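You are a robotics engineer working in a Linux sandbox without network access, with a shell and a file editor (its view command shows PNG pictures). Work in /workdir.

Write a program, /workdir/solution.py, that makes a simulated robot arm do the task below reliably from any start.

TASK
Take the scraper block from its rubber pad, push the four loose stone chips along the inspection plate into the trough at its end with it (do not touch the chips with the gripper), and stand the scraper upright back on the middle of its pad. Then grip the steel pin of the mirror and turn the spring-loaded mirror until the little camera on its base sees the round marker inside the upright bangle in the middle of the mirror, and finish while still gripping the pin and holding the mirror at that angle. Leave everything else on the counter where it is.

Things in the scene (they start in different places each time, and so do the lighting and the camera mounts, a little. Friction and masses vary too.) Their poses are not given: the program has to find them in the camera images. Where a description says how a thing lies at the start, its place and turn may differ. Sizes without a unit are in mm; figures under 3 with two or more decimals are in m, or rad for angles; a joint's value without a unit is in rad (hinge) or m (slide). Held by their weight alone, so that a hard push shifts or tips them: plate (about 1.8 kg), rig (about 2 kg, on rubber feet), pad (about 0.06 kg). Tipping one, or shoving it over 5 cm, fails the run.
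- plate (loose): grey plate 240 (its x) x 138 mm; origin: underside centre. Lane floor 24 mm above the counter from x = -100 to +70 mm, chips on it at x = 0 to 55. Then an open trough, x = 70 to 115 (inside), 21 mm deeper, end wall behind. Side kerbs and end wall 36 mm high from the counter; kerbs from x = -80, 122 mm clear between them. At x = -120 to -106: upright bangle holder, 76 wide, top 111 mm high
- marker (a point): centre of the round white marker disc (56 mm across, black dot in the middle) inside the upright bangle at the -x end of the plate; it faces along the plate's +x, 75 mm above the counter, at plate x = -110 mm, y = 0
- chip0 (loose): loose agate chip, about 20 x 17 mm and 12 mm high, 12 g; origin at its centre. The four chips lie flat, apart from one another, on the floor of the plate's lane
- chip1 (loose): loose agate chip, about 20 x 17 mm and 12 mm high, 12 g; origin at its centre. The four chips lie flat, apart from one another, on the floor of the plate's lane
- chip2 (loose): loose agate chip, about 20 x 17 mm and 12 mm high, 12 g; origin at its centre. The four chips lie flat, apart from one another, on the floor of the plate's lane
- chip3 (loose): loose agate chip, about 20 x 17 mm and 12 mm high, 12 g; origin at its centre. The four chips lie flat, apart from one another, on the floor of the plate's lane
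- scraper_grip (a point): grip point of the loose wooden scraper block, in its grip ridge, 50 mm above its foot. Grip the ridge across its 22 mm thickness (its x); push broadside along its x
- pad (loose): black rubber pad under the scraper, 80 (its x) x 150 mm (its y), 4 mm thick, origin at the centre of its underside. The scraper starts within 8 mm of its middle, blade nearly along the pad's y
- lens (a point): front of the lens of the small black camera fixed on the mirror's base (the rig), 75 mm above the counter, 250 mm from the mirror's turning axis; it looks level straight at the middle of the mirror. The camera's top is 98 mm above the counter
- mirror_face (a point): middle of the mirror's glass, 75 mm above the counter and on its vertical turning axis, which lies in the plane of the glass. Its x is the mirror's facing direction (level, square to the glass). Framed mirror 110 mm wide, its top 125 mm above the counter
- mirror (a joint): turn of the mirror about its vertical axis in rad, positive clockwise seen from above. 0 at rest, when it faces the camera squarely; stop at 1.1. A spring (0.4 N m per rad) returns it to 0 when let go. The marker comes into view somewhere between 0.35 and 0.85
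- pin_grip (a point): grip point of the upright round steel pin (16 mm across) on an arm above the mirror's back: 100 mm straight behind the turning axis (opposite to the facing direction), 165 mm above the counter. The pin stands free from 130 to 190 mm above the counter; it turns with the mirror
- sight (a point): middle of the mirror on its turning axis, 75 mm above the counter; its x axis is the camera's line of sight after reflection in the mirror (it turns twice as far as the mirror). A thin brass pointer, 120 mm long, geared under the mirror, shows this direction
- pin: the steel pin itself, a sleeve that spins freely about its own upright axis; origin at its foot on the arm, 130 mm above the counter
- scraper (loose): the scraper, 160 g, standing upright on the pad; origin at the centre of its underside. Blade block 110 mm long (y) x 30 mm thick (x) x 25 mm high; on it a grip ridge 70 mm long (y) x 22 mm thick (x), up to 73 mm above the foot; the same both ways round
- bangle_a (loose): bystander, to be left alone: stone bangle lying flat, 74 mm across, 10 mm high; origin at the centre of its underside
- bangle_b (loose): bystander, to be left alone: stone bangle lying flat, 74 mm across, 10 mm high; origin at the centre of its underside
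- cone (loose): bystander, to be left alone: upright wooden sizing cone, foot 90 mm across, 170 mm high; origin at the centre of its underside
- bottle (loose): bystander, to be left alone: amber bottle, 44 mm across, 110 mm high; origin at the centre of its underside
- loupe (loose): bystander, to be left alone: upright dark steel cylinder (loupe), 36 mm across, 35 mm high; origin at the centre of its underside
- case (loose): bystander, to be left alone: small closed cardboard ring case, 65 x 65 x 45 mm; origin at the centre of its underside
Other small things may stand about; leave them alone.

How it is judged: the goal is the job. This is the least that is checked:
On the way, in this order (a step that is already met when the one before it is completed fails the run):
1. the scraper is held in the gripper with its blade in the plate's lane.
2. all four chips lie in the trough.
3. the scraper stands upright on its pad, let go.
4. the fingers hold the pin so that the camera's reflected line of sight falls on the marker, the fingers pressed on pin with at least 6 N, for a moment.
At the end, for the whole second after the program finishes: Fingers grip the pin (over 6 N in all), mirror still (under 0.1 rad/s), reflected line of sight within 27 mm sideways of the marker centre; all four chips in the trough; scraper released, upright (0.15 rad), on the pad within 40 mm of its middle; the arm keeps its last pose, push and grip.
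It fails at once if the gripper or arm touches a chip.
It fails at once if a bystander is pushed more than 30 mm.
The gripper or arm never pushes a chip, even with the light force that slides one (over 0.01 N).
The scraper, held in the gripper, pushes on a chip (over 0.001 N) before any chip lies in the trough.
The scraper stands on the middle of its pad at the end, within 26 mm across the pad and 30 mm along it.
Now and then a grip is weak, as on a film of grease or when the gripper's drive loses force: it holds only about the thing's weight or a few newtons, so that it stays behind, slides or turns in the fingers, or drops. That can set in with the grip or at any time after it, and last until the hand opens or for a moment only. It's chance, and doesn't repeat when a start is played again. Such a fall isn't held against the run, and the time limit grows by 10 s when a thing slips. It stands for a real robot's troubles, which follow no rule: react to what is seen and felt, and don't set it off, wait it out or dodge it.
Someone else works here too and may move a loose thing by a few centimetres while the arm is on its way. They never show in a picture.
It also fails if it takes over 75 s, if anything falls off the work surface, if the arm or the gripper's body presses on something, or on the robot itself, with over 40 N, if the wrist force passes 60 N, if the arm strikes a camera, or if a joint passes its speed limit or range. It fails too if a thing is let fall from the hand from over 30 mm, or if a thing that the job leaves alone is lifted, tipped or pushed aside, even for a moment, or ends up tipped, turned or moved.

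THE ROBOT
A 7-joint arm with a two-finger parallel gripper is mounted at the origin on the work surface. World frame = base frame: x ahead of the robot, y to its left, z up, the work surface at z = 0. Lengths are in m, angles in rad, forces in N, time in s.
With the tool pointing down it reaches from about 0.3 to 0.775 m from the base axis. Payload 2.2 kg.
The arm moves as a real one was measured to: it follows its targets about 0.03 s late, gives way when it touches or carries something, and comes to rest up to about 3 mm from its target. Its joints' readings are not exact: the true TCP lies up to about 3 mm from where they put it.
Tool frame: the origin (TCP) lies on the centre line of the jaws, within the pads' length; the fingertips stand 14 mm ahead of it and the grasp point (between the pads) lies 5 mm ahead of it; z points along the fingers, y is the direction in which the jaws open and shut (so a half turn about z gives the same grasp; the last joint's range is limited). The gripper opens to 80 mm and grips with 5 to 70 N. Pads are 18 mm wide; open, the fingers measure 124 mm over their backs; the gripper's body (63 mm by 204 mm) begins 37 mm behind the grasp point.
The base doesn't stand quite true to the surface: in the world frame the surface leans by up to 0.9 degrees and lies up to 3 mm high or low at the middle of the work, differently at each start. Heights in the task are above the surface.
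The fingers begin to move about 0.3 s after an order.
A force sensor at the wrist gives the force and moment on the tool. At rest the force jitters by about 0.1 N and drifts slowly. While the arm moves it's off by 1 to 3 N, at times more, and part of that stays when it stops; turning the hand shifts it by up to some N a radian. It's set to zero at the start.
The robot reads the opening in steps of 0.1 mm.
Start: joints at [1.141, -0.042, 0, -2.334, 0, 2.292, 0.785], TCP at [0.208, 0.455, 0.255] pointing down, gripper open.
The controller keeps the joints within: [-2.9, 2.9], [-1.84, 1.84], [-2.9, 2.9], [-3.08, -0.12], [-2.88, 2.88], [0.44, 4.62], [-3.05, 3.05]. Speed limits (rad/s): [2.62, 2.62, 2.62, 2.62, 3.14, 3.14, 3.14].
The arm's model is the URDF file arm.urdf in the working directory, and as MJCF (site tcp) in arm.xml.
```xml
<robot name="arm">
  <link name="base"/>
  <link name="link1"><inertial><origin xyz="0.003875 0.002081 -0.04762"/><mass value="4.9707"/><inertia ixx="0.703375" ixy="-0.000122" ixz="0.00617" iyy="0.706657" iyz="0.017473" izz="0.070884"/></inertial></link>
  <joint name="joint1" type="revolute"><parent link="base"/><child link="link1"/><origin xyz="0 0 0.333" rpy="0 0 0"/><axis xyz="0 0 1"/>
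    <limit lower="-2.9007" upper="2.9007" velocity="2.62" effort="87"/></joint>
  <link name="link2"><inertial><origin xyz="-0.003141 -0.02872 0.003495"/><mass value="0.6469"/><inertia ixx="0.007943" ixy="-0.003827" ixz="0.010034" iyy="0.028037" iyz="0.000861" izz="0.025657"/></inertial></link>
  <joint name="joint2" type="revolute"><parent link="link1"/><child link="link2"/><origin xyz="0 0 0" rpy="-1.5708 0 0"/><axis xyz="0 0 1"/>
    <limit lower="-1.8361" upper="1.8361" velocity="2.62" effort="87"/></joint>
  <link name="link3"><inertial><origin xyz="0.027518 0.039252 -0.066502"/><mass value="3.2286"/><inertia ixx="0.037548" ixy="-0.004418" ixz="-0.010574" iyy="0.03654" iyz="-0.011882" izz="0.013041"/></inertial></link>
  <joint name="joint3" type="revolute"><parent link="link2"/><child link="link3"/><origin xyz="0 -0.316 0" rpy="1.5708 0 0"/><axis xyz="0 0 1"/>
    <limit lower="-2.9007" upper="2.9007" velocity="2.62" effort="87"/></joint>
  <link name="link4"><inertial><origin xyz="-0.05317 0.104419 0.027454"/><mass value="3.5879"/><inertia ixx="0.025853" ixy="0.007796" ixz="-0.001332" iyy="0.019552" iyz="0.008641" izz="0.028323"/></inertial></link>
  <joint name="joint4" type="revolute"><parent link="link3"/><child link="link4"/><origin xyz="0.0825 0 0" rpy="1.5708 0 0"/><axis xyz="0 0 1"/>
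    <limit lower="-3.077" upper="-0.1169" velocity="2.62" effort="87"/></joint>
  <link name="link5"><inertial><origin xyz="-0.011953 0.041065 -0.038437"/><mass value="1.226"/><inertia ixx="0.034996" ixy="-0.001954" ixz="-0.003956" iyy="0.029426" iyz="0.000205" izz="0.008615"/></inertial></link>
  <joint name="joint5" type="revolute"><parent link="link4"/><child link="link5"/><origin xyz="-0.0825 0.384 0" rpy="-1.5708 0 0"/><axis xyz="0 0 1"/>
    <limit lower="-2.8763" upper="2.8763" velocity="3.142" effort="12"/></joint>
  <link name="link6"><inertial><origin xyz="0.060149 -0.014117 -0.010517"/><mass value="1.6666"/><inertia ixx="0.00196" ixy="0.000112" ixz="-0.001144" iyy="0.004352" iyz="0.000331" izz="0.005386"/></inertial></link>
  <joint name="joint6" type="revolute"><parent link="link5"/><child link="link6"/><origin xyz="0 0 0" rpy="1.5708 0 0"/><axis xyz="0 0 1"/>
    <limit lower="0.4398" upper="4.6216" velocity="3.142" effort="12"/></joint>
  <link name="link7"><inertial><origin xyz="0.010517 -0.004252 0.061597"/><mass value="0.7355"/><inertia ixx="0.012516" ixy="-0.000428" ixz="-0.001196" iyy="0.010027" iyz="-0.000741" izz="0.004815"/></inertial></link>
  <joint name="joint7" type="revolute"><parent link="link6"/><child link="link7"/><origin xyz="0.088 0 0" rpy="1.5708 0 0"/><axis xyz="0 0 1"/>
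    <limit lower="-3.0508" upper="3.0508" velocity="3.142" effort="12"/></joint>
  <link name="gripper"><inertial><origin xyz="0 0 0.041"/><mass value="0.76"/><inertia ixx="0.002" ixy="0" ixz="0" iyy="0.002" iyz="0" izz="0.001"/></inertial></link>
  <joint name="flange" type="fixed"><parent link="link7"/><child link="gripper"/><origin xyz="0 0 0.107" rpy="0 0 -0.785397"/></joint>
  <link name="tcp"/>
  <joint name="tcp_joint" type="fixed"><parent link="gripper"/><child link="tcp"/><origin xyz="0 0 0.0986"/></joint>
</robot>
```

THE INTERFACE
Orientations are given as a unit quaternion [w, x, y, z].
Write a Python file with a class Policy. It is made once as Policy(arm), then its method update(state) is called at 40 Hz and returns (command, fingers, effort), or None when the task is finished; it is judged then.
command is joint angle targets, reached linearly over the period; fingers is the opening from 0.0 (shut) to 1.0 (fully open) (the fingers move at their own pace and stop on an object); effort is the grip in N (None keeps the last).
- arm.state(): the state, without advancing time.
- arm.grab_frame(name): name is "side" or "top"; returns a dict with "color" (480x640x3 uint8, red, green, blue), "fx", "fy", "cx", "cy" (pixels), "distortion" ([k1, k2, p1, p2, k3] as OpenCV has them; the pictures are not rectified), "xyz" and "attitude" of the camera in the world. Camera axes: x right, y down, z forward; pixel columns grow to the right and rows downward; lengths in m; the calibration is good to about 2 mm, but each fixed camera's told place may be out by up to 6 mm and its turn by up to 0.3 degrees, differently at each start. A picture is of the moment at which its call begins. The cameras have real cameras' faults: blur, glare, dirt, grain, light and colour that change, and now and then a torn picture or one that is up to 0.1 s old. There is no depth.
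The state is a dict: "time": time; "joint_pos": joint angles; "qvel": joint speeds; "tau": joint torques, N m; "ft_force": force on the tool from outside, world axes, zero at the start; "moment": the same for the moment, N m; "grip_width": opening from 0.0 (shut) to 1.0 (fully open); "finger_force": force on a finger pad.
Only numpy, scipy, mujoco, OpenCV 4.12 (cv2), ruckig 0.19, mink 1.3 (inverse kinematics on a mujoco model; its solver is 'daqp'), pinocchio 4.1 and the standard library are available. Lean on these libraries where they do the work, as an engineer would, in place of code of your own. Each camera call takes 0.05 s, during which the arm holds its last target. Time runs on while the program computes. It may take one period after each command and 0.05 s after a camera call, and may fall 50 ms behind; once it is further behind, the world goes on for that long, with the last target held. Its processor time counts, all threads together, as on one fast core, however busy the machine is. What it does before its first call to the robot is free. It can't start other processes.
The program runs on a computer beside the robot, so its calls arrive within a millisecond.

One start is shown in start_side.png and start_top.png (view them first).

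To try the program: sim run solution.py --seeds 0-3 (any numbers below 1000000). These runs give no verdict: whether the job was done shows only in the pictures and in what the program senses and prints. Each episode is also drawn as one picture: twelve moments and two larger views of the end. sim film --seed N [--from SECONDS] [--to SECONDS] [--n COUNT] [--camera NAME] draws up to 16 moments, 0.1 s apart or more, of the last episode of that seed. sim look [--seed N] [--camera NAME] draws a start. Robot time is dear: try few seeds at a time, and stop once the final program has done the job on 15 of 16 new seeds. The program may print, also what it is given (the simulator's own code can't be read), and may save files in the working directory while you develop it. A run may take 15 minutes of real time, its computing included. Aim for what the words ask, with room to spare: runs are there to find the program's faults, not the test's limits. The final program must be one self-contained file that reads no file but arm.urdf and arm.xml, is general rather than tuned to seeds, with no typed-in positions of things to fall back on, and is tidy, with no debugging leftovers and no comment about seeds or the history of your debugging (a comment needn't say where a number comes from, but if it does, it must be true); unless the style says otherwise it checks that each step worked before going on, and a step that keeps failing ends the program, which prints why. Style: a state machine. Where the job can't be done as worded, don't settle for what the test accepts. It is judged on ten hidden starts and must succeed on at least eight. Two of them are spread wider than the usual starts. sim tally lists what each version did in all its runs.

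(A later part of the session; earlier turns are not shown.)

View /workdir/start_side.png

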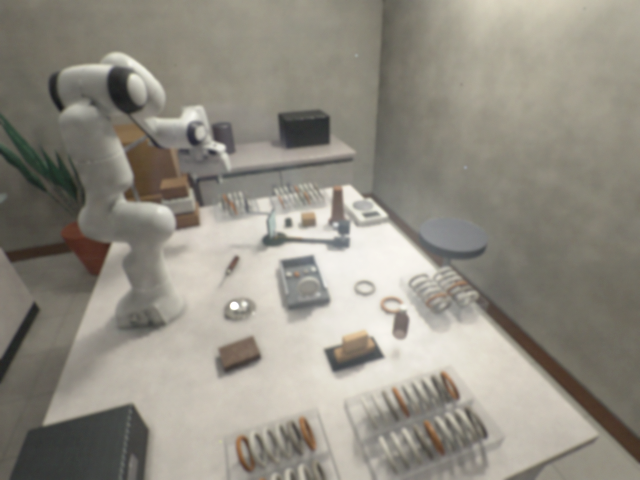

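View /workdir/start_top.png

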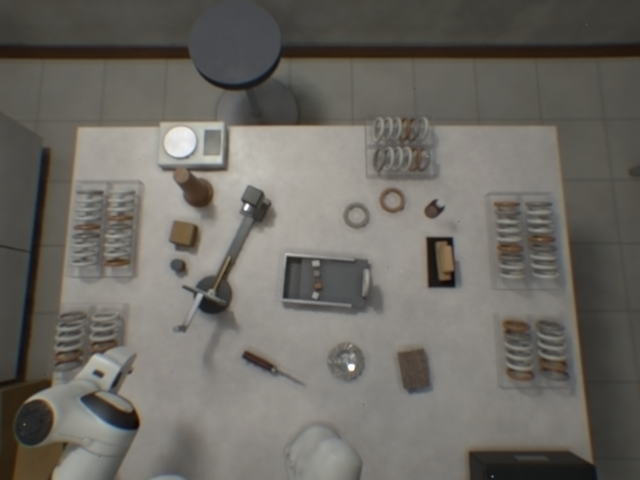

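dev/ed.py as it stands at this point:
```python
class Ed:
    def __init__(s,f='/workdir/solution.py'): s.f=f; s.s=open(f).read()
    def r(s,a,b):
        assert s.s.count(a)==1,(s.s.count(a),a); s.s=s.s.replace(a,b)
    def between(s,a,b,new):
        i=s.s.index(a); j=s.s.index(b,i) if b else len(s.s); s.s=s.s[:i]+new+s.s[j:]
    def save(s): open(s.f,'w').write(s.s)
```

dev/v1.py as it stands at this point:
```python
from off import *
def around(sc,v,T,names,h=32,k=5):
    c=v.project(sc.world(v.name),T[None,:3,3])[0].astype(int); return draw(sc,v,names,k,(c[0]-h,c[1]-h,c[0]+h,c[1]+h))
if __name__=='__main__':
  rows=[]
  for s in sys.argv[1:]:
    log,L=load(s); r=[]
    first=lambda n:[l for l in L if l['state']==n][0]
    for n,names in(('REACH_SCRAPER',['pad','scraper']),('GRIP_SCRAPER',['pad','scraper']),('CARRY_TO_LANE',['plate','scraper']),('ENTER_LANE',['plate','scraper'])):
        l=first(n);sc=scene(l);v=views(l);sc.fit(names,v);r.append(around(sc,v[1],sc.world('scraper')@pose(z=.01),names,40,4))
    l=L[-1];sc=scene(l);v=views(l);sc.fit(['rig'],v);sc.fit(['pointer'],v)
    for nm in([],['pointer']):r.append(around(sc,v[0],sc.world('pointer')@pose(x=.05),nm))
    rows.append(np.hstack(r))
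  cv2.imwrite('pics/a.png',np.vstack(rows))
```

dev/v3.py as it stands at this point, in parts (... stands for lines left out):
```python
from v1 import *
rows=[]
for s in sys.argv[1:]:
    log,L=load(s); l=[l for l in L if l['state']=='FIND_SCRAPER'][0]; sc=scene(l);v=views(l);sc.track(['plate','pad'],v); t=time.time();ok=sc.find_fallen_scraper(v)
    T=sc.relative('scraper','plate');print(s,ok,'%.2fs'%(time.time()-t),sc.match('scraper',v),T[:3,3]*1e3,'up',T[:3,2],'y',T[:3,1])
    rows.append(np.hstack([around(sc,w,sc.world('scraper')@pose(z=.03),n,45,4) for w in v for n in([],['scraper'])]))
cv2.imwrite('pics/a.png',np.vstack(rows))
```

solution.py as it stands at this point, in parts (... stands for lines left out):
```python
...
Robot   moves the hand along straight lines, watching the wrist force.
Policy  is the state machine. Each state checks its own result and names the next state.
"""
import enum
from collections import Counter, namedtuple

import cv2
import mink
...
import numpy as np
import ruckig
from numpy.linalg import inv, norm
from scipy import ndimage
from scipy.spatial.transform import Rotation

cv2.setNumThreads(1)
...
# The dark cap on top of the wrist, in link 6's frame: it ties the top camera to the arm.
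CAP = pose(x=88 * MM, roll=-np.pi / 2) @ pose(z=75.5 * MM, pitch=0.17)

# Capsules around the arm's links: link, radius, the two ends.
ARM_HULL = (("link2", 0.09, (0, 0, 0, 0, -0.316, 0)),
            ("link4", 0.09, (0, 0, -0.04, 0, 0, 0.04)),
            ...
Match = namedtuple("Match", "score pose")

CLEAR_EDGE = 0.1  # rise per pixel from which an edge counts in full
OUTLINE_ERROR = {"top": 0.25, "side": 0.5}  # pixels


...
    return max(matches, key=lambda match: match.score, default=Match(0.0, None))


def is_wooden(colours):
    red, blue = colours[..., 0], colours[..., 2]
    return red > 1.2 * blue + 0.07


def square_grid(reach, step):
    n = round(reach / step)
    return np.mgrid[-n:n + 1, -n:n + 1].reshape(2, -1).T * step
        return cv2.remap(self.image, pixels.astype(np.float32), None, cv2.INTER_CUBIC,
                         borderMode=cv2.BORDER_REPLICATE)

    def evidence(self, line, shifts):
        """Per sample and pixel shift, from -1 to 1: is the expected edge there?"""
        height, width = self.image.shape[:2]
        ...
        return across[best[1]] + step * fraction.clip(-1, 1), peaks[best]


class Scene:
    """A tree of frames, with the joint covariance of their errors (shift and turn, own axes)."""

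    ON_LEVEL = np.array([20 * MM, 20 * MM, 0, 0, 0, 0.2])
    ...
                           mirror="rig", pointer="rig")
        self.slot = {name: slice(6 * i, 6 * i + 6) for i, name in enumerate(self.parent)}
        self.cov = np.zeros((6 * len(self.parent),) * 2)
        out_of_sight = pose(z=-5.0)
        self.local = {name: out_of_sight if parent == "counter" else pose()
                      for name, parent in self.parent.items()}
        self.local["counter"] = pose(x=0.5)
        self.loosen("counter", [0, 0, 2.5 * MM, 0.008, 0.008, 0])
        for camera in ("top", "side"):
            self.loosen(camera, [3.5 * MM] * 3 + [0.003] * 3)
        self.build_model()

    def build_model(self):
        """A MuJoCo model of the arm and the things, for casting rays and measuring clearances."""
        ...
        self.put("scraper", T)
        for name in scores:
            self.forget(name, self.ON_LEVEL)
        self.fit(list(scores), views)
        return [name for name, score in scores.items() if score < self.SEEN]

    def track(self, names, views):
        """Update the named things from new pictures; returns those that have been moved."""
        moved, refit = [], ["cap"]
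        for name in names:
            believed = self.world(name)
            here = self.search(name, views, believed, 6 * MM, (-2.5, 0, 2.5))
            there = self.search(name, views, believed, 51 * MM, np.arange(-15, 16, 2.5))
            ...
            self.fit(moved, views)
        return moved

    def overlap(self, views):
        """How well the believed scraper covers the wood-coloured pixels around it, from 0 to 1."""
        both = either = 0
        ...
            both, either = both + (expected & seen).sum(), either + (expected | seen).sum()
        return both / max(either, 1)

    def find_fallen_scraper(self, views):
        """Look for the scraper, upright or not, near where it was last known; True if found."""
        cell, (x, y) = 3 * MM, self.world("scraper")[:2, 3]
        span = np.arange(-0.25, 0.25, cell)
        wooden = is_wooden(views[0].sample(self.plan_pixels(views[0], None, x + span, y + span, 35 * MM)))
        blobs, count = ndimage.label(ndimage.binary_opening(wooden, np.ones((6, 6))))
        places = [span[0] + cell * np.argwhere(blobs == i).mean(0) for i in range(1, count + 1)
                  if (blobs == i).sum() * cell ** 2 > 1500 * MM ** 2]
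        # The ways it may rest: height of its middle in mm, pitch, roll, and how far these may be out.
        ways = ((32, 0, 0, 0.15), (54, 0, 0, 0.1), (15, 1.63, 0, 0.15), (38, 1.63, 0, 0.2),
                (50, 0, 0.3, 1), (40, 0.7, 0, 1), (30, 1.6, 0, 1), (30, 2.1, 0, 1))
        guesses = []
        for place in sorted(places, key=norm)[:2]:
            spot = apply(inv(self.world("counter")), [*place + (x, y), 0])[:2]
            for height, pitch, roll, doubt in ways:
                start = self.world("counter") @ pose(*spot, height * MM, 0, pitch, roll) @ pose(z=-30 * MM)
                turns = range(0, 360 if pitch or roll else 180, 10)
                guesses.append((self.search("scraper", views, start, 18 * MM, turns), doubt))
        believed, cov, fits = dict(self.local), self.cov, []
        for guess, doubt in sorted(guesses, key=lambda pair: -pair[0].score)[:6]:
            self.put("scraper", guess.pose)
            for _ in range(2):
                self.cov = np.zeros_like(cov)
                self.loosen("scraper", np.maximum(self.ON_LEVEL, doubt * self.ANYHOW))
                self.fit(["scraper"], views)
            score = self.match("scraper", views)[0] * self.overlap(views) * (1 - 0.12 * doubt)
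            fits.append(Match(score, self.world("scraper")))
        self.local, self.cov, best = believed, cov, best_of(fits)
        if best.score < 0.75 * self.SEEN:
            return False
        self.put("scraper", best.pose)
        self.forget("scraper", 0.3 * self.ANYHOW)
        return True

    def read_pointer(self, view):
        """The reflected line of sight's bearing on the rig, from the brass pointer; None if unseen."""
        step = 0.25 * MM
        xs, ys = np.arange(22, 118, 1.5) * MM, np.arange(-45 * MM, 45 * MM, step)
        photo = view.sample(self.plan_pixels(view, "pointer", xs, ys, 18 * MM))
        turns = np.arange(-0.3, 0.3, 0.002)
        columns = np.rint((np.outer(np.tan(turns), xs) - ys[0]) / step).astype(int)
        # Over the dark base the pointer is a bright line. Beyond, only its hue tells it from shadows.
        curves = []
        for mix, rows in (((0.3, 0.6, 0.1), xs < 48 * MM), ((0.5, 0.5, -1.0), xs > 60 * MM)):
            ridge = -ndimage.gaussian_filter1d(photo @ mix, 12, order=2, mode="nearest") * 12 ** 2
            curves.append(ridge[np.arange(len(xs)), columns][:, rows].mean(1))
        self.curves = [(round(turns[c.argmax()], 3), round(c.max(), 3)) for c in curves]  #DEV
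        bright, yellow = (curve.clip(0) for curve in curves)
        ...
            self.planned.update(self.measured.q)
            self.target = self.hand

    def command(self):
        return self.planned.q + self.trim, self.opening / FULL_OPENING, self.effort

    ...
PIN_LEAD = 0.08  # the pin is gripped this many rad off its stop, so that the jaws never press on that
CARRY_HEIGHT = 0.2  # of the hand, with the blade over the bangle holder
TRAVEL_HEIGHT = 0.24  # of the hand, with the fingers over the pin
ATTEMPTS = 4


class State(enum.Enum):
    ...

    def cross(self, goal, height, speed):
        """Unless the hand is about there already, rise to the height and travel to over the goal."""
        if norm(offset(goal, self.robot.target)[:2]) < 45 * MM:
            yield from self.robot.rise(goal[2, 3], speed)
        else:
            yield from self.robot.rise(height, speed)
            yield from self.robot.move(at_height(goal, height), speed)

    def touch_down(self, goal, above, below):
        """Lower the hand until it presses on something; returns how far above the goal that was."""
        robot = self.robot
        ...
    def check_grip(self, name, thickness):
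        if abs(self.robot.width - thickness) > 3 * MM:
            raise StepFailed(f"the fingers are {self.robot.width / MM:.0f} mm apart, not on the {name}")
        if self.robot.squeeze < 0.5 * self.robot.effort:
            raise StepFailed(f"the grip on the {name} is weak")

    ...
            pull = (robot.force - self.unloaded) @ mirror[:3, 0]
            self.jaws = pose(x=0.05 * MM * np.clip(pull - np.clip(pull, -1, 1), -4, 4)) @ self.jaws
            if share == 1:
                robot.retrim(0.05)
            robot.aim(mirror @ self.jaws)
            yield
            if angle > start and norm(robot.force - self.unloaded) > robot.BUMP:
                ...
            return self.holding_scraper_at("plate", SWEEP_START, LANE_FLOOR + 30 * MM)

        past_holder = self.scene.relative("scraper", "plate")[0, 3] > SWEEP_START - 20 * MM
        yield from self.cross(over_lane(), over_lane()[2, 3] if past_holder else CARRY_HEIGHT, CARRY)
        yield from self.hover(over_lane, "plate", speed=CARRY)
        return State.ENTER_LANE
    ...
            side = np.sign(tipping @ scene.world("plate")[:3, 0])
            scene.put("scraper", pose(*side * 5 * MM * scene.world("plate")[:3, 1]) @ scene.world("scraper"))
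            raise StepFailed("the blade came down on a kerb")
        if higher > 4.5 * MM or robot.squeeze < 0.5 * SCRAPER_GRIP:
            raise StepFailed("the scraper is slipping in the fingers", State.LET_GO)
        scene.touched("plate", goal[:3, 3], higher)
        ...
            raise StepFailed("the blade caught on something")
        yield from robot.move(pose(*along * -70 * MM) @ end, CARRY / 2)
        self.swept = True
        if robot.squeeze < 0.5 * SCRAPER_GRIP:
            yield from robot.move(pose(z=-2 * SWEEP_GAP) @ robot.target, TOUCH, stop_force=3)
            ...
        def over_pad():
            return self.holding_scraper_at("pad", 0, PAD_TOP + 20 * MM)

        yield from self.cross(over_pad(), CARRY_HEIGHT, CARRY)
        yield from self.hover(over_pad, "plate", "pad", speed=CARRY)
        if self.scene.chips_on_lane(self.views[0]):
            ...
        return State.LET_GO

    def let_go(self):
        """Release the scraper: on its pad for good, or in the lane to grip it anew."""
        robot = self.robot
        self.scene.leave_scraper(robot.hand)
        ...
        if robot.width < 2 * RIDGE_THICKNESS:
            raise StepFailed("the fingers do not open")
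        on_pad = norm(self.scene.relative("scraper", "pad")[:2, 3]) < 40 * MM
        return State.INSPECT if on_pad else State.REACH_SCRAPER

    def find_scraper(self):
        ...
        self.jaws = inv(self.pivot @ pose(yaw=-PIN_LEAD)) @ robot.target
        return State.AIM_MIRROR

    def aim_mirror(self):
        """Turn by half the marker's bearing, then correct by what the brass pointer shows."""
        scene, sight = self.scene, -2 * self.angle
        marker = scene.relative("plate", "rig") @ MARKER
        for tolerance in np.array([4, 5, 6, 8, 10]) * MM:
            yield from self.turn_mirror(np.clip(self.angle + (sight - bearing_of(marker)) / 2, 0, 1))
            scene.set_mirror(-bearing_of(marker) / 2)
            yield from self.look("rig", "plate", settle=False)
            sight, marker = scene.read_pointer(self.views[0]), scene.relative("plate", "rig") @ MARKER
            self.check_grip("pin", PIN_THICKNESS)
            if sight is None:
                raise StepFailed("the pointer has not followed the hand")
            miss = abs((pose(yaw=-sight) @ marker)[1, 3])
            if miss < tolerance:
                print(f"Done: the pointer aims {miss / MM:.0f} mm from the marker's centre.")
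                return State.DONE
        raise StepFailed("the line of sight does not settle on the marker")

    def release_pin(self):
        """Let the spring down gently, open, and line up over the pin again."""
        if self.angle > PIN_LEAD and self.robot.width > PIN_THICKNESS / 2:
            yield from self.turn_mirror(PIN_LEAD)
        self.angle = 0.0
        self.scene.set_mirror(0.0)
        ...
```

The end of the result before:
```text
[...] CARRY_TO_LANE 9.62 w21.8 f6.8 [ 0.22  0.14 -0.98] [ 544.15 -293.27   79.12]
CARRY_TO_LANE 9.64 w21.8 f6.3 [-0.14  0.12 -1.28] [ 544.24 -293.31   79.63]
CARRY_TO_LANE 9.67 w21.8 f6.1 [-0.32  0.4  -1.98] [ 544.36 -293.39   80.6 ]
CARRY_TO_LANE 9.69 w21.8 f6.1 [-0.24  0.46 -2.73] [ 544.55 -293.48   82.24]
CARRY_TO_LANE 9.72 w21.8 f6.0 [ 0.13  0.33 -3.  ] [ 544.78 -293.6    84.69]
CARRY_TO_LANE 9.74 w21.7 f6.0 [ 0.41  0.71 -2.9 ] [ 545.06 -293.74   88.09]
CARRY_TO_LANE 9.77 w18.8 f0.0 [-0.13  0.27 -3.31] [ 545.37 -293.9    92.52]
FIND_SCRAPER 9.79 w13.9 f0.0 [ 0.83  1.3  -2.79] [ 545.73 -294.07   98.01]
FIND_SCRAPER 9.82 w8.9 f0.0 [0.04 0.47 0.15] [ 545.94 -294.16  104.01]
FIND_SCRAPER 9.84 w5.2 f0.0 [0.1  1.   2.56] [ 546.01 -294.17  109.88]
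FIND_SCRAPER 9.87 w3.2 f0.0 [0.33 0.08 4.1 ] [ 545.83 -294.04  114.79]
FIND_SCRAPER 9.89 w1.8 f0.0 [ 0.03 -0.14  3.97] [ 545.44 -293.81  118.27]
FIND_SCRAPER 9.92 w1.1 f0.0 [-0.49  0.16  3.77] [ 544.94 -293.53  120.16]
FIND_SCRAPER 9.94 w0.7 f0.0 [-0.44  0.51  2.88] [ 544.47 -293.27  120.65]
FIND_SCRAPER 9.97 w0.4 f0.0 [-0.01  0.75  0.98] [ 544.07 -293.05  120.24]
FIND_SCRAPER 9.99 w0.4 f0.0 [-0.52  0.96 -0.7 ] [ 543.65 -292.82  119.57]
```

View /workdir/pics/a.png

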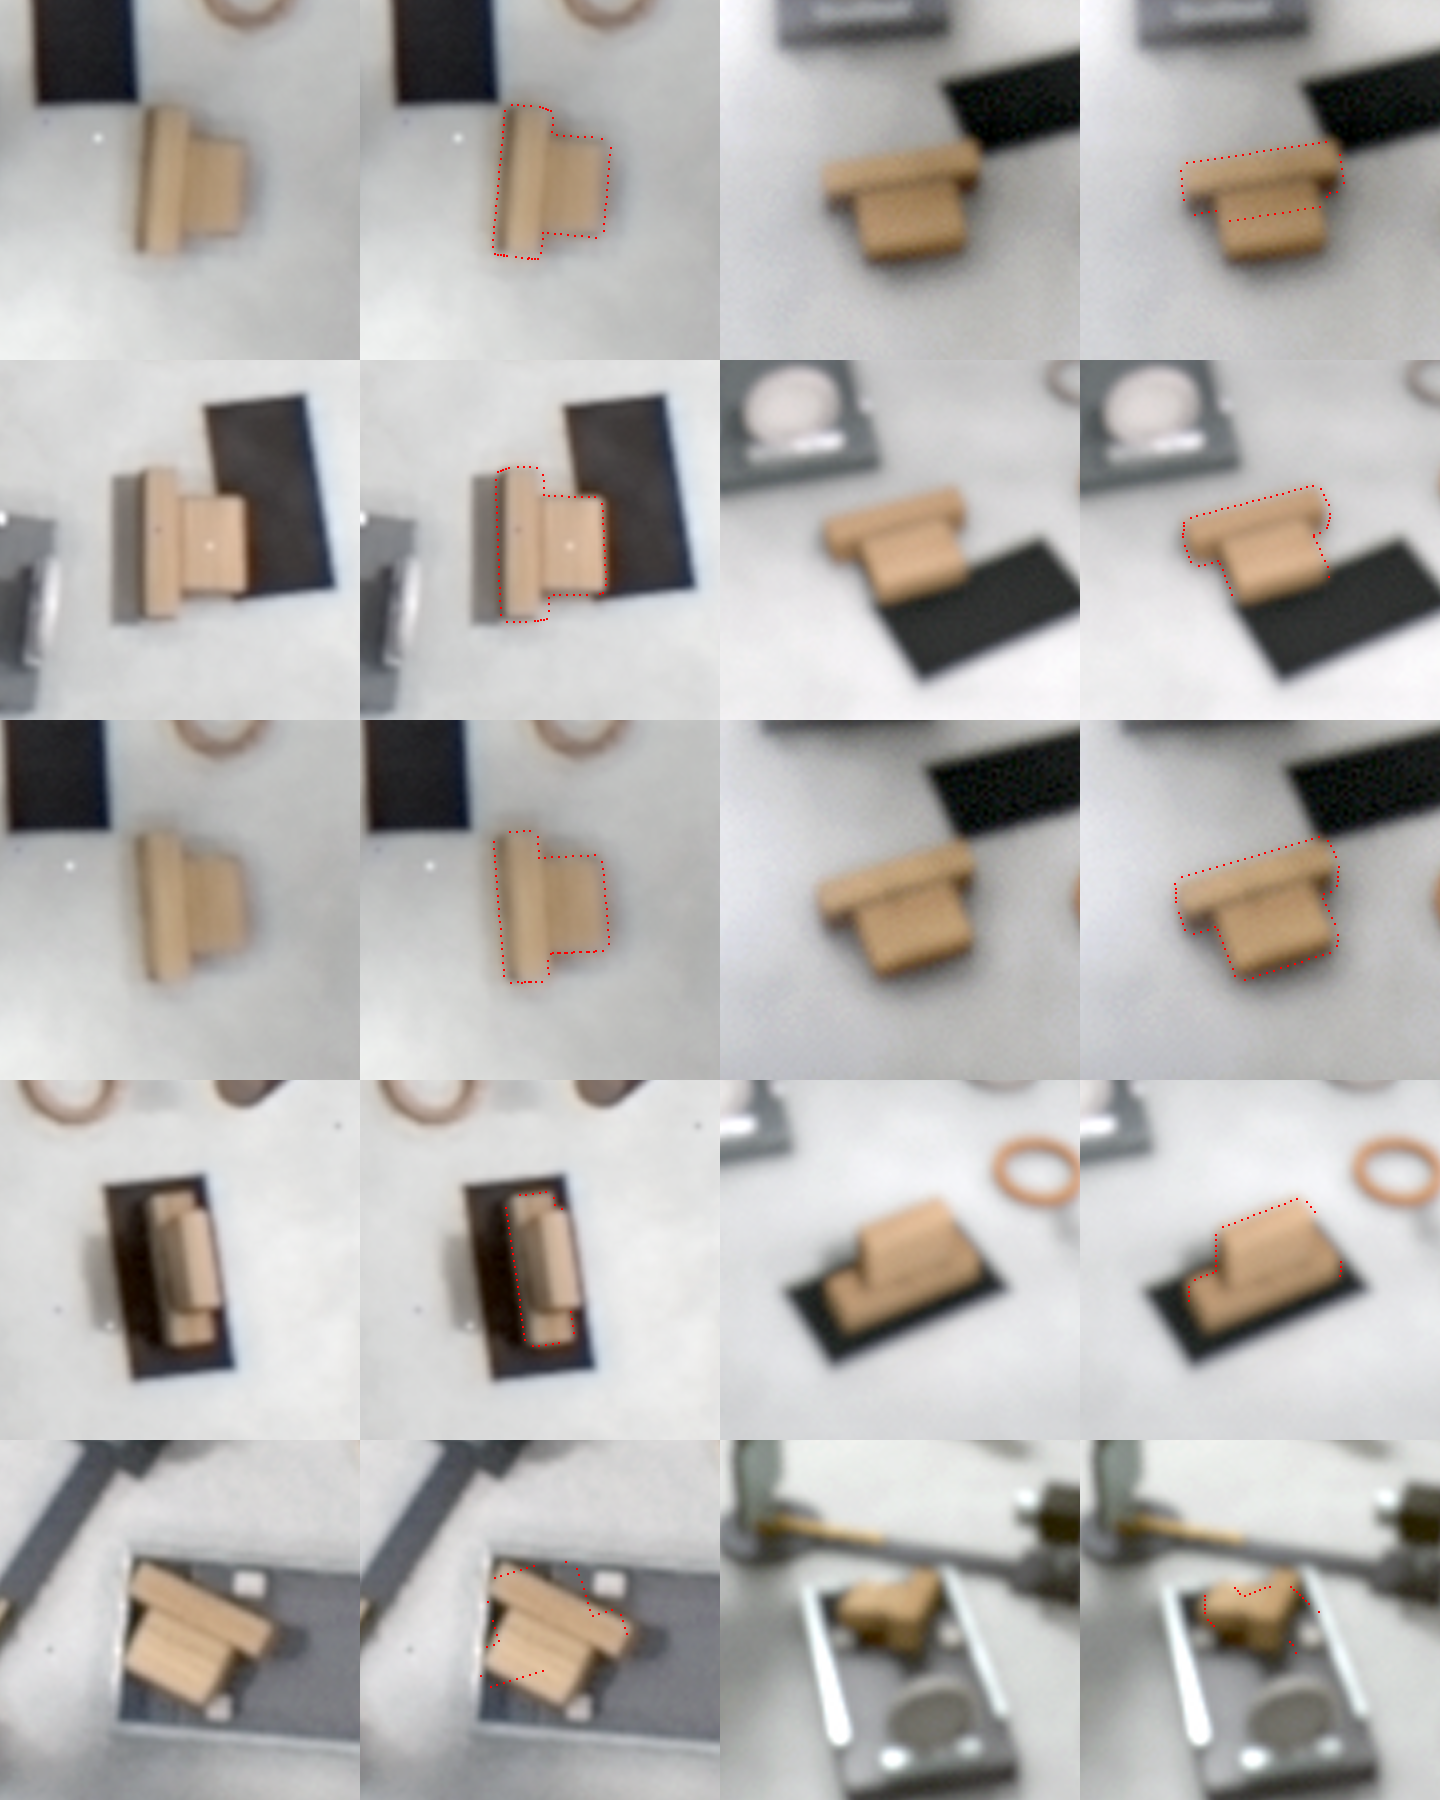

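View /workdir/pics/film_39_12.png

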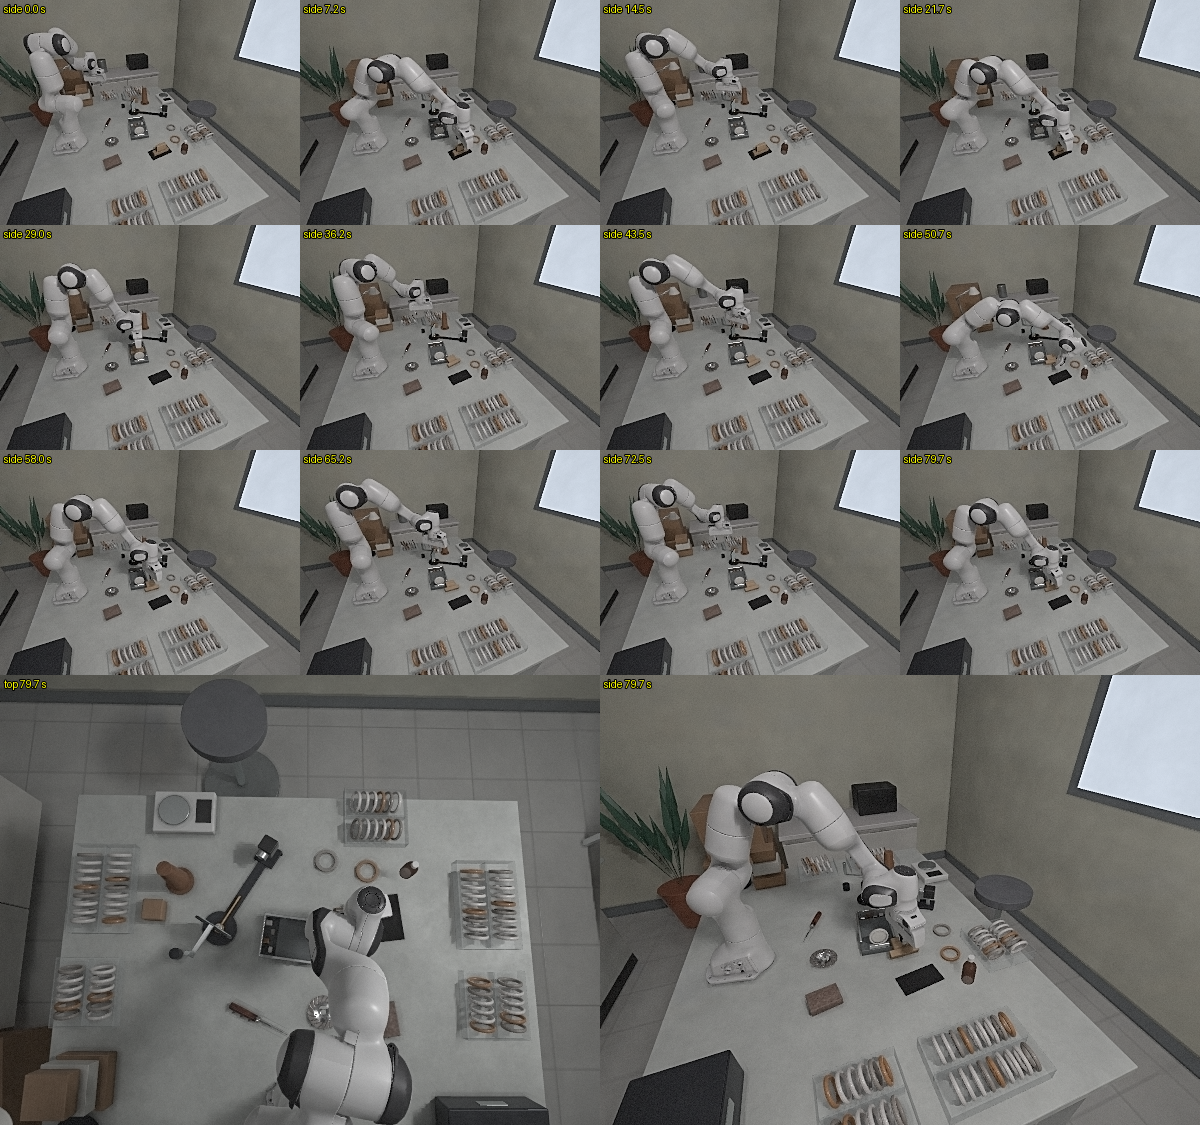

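```bash
cd /workdir; export OPENBLAS_NUM_THREADS=1; python3 - <<'E'
import sys; sys.path.insert(0,'dev')
from ed import Ed
e=Ed()
e.r("from scipy import ndimage\n","from scipy import ndimage, optimize\n")
e.r("import enum\n","import enum\nimport itertools\n")
e.between("def is_wooden","def square_grid","")
e.r('''    def evidence(self''','''    def warmth(self):
        """Per pixel, how much redder than the counter it is: wood is above WARM."""
        red, _, blue = cv2.split(cv2.GaussianBlur(self.image, (0, 0), 0.7))
        return (red - blue) / (red + blue + 0.6)

    def evidence(self''')
e.r("OUTLINE_ERROR = {","WARM = 0.09\nOUTLINE_ERROR = {")
e.r('''class Scene:
''','''class Silhouette:
    """The wood-coloured patch around a world point in one view, to compare scraper poses with."""

    HALF, ZOOM = 40, 2
    CORNERS = np.array([s.centre + s.half * np.array(list(itertools.product((-1, 1), repeat=3)))
                        for s in SHAPES["scraper"]])

    def __init__(self, scene, view, point):
        self.view, self.camera = view, scene.world(view.name)
        self.corner = view.project(self.camera, [point])[0] - self.HALF
        span = np.arange(0, 2 * self.HALF, 1 / self.ZOOM)
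        pixels = self.corner + np.dstack(np.meshgrid(span, span))
        warmth, clutter = (cv2.remap(np.float32(layer), np.float32(pixels), None, cv2.INTER_LINEAR)
                           for layer in (view.warmth(), scene.warm_clutter[view.name]))
        self.telling = (clutter == 0) & ~np.isnan(scene.colours_at(view, pixels)[..., 0])
        typical = np.median(np.r_[warmth[self.telling & (warmth > WARM)], WARM])
        self.wood = self.telling & (warmth > 0.65 * typical)

    def overlap(self, T):
        """Intersection over union with the silhouette of a scraper at T."""
        drawn = np.zeros(self.wood.shape, np.uint8)
        for block in (self.view.project(self.camera, apply(T, self.CORNERS)) - self.corner) * self.ZOOM:
            cv2.fillConvexPoly(drawn, cv2.convexHull(np.int32(block * 16)), 1, shift=4)
        drawn = self.telling & (drawn > 0)
        return np.count_nonzero(drawn & self.wood) / max(np.count_nonzero(drawn | self.wood), 1)


class Scene:
''')
e.r('''        self.build_model()
''','''        self.warm_clutter = {}  # per camera, the pixels of other things of about the scraper's colour
        self.build_model()
''')
e.r('''        self.fit(list(scores), views)
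''','''        self.fit(list(scores), views)
        for view in views:
            warm = cv2.morphologyEx(np.uint8(view.warmth() > 0.7 * WARM), cv2.MORPH_OPEN, np.ones((2, 2)))
            warm = cv2.dilate(warm, np.ones((3, 3)))
            own = np.vstack([apply(self.world(name), 1.1 * EDGES[name][0]) for name in ("scraper", "pad")])
            cv2.fillConvexPoly(warm, cv2.convexHull(np.int32(view.project(self.world(view.name), own))), 0)
            self.warm_clutter[view.name] = warm > 0
''')
e.between("    def overlap(self, views)","    def read_pointer",'''    def find_fallen_scraper(self, views):
        """Find the scraper, upright or not, by its silhouettes; True if found."""
        top, counter = views[0], self.world("counter")
        wood = np.uint8((top.warmth() > WARM) & ~self.warm_clutter["top"])
        _, _, stats, middles = cv2.connectedComponentsWithStats(
            cv2.morphologyEx(wood, cv2.MORPH_OPEN, np.ones((6, 6))))
        last_seen = top.project(self.world("top"), [self.world("scraper")[:3, 3]])
        areas = np.where(norm(middles - last_seen, axis=1) < 110, stats[:, cv2.CC_STAT_AREA], 0)[1:]
        if not areas.any():
            return False
        camera = self.relative("top", "counter")
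        ray = top.rays(camera, middles[1 + areas.argmax()])[0]

        def middle_at(height):
            return camera[:3, 3] + ray * (height - camera[2, 3]) / ray[2]

        def placed(guess):
            return counter @ pose(*guess) @ pose(z=-30 * MM)

        def overlap(guess):
            T = placed(guess)
            return np.mean([silhouette.overlap(T) for silhouette in silhouettes])

        believed, self.local["scraper"] = self.local["scraper"], OUT_OF_SIGHT
        silhouettes = [Silhouette(self, view, apply(counter, middle_at(35 * MM))) for view in views]
        self.local["scraper"], fits = believed, []
        for height, pitch, roll, flat in RESTING_WAYS:
            start = max((np.r_[middle_at(height * MM), yaw, pitch, roll] for yaw in np.radians(range(0, 360, 12))),
                        key=overlap)
            steps = np.diag([5 * MM, 5 * MM, 8 * MM, 0.1, 0.25, 0.15])[[0, 1, 3] if flat else slice(None)]
            options = dict(initial_simplex=np.eye(len(steps) + 1, len(steps)), maxfev=25 * len(steps))
            best = optimize.minimize(lambda x: -overlap(start + x @ steps), np.zeros(len(steps)),
                                     method="Nelder-Mead", options=options)
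            # A free pose always fits a little better than a flat one, so it has to be clearly better.
            fits.append(Match(-best.fun - (0 if flat else 0.05), placed(start + best.x @ steps)))
        self.fits = fits  #DEV
        best = best_of(fits)
        if best.score < 0.7:
            return False
        self.put("scraper", best.pose)
        self.forget("scraper", 0.2 * self.ON_LEVEL)
        self.fit(["scraper"], [top])
        self.loosen("scraper", [0, 0, 2 * MM, 0, 0, 0])
        return True

''')
e.r("        out_of_sight = pose(z=-5.0)\n",""); e.r("name: out_of_sight if","name: OUT_OF_SIGHT if")
e.r('''# Capsules around''','''OUT_OF_SIGHT = pose(z=-5.0)

# How a dropped scraper may come to rest: height of its middle in mm, pitch, roll, and whether that
# is flat on the counter, the pad or the lane (else it leans on something and these are first guesses).
RESTING_WAYS = ((30, 0, 0, True), (34, 0, 0, True), (54, 0, 0, True),
                (14.5, 1.65, 0, True), (18, 1.62, 0, True), (38.5, 1.65, 0, True),
                (50, 0, 0.3, False), (40, 0.7, 0, False), (25, 1.6, 0, False), (45, 1.6, 0, False),
                (30, 2.1, 0, False))

# Capsules around''')
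e.between("    def aim_mirror","    def release_pin",'''    def aim_mirror(self):
        """Turn by half the marker's bearing, then correct by what the brass pointer shows."""
        scene, lag, lags = self.scene, 0.0, []  # how far the line of sight lags behind the hand
        marker = scene.relative("plate", "rig") @ MARKER
        for tolerance in np.array([3, 5, 6, 8, 10]) * MM:
            yield from self.turn_mirror(np.clip((lag - bearing_of(marker)) / 2, PIN_LEAD, 1.05))
            scene.set_mirror(-bearing_of(marker) / 2)
            yield from self.look("rig", "plate", settle=False)
            sight, marker = scene.read_pointer(self.views[0]), scene.relative("plate", "rig") @ MARKER
            self.check_grip("pin", PIN_THICKNESS)
            if sight is None:
                raise StepFailed("the pointer has not followed the hand")
            led_to = 2 * wrap(bearing_of(inv(self.pivot) @ self.robot.hand) - np.pi)
            lags.append(sight - led_to)
            lag = np.mean(lags[-3:])
            miss, miss_now = (abs((pose(yaw=-yaw) @ marker)[1, 3]) for yaw in (led_to + lag, sight))
            if miss < tolerance and miss_now < tolerance + 4 * MM:
                print(f"Done: the pointer aims {miss / MM:.0f} mm from the marker's centre.")
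                return State.DONE
        raise StepFailed("the line of sight does not settle on the marker")

''')
e.r("                robot.retrim(0.05)\n            robot.aim(mirror","                robot.retrim(0.12)\n            robot.aim(mirror")
e.r('''    def touch_down(self''','''    def carry(self, goal, height):
        """Take the scraper to over the goal, unless the grip weakens on the lift: then put it back."""
        robot, start = self.robot, self.robot.target
        if norm(offset(goal, start)[:2]) >= NEARBY and start[2, 3] < height - 10 * MM:
            yield from robot.rise(height)
            if robot.grip_is_weak():
                yield from robot.move(pose(z=12 * MM) @ start, CARRY / 2)
                yield from self.touch_down(start, 8 * MM, 40 * MM)
                raise StepFailed("the grip on the scraper is weak", State.LET_GO)
        yield from self.cross(goal, height, CARRY)

    def touch_down(self''')
e.r("self.robot.target)[:2]) < 45 * MM","self.robot.target)[:2]) < NEARBY"); e.r("ATTEMPTS = 4\n","NEARBY = 45 * MM  # the hand goes this far without rising first\nATTEMPTS = 4\n")
e.r("self.cross(over_lane(), over_lane()[2, 3] if past_holder else CARRY_HEIGHT, CARRY)","self.carry(over_lane(), over_lane()[2, 3] if past_holder else CARRY_HEIGHT)")
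e.r("self.cross(over_pad(), CARRY_HEIGHT, CARRY)","self.carry(over_pad(), CARRY_HEIGHT)")
e.r("    def command(self):","    def grip_is_weak(self):\n        return self.squeeze < 0.5 * self.effort\n\n    def command(self):")
e.s=e.s.replace("robot.squeeze < 0.5 * SCRAPER_GRIP","robot.grip_is_weak()").replace("self.robot.squeeze < 0.5 * self.robot.effort","self.robot.grip_is_weak()")
e.r("State.INSPECT if on_pad else","State.INSPECT if on_pad and self.swept else")
e.r("on its pad for good, or in the lane to grip it anew.","for good when its work is done, or else to grip it anew.")
e.save()
E
cat > dev/v3.py <<'E'
from v1 import *
rows=[]
for a in sys.argv[1:]:
    s,k=(a+':0').split(':')[:2]
    log,L=load(s); l=[l for l in L if l['state']=='FIND_SCRAPER'][int(k)]; sc=scene(l);v=views(l)
    s0=Scene();s0.set_arm(Q0,hand(Q0));s0.survey(views(L[0]));sc.warm_clutter=s0.warm_clutter
    sc.track(['plate','pad'],v); t=time.time();ok=sc.find_fallen_scraper(v)
    T=sc.relative('scraper','plate');print(a,ok,'%.2fs'%(time.time()-t),np.array([f.score for f in sc.fits]),T[:3,3]*1e3,'up',T[:3,2])
    rows.append(np.hstack([around(sc,w,sc.world('scraper')@pose(z=.03),['scraper'],40,4) for w in v]))
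while len(rows)%3: rows.append(0*rows[0])
cv2.imwrite('pics/a.png',np.vstack([np.hstack(rows[i:i+3]) for i in range(0,len(rows),3)]))
E
python3 dev/v3.py d10 d12 d13 e10 e10:1 e12 e12:1 e12:3 e13 e13:2
```

View /workdir/pics/a.png

```text
d10 True 0.29s [0.57 0.56 0.48 0.81 0.81 0.67 0.8  0.8  0.8  0.77 0.78] [-252.99  -12.28   19.48] up [-1.   -0.07 -0.05]
d12 True 0.28s [0.58 0.57 0.48 0.82 0.82 0.69 0.68 0.68 0.79 0.79 0.79] [-181.75  -61.41   16.87] up [-0.99 -0.13 -0.08]
d13 True 0.28s [0.55 0.57 0.63 0.6  0.62 0.72 0.76 0.77 0.71 0.71 0.65] [81.66 -4.41 20.59] up [ 0.59 -0.01  0.81]
e10 True 0.28s [0.59 0.58 0.47 0.81 0.81 0.67 0.8  0.81 0.78 0.78 0.78] [-275.62  -14.57   16.87] up [-0.98 -0.19 -0.08]
e10:1 True 0.28s [0.63 0.66 0.83 0.38 0.41 0.47 0.79 0.5  0.67 0.55 0.71] [-41.9   -0.36  24.  ] up [ 0. -0.  1.]
e12 True 0.27s [0.76 0.73 0.53 0.74 0.75 0.67 0.7  0.72 0.72 0.73 0.72] [-276.7  -116.06    0.  ] up [-0.  0.  1.]
e12:1 True 0.28s [0.65 0.65 0.51 0.75 0.77 0.74 0.66 0.79 0.77 0.77 0.65] [-156.85 -103.58    6.44] up [0.75 0.31 0.59]
e12:3 True 0.27s [0.66 0.67 0.53 0.74 0.77 0.75 0.61 0.79 0.77 0.77 0.65] [-159.03  -84.75    6.81] up [0.76 0.07 0.64]
e13 True 0.27s [0.48 0.48 0.47 0.69 0.72 0.76 0.66 0.71 0.72 0.72 0.71] [ 57.91 -35.18  40.87] up [ 0.37  0.93 -0.08]
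e13:2 True 0.28s [0.49 0.49 0.47 0.71 0.73 0.77 0.56 0.73 0.73 0.71 0.72] [ 59.56 -35.98  40.87] up [ 0.36  0.93 -0.08]
```

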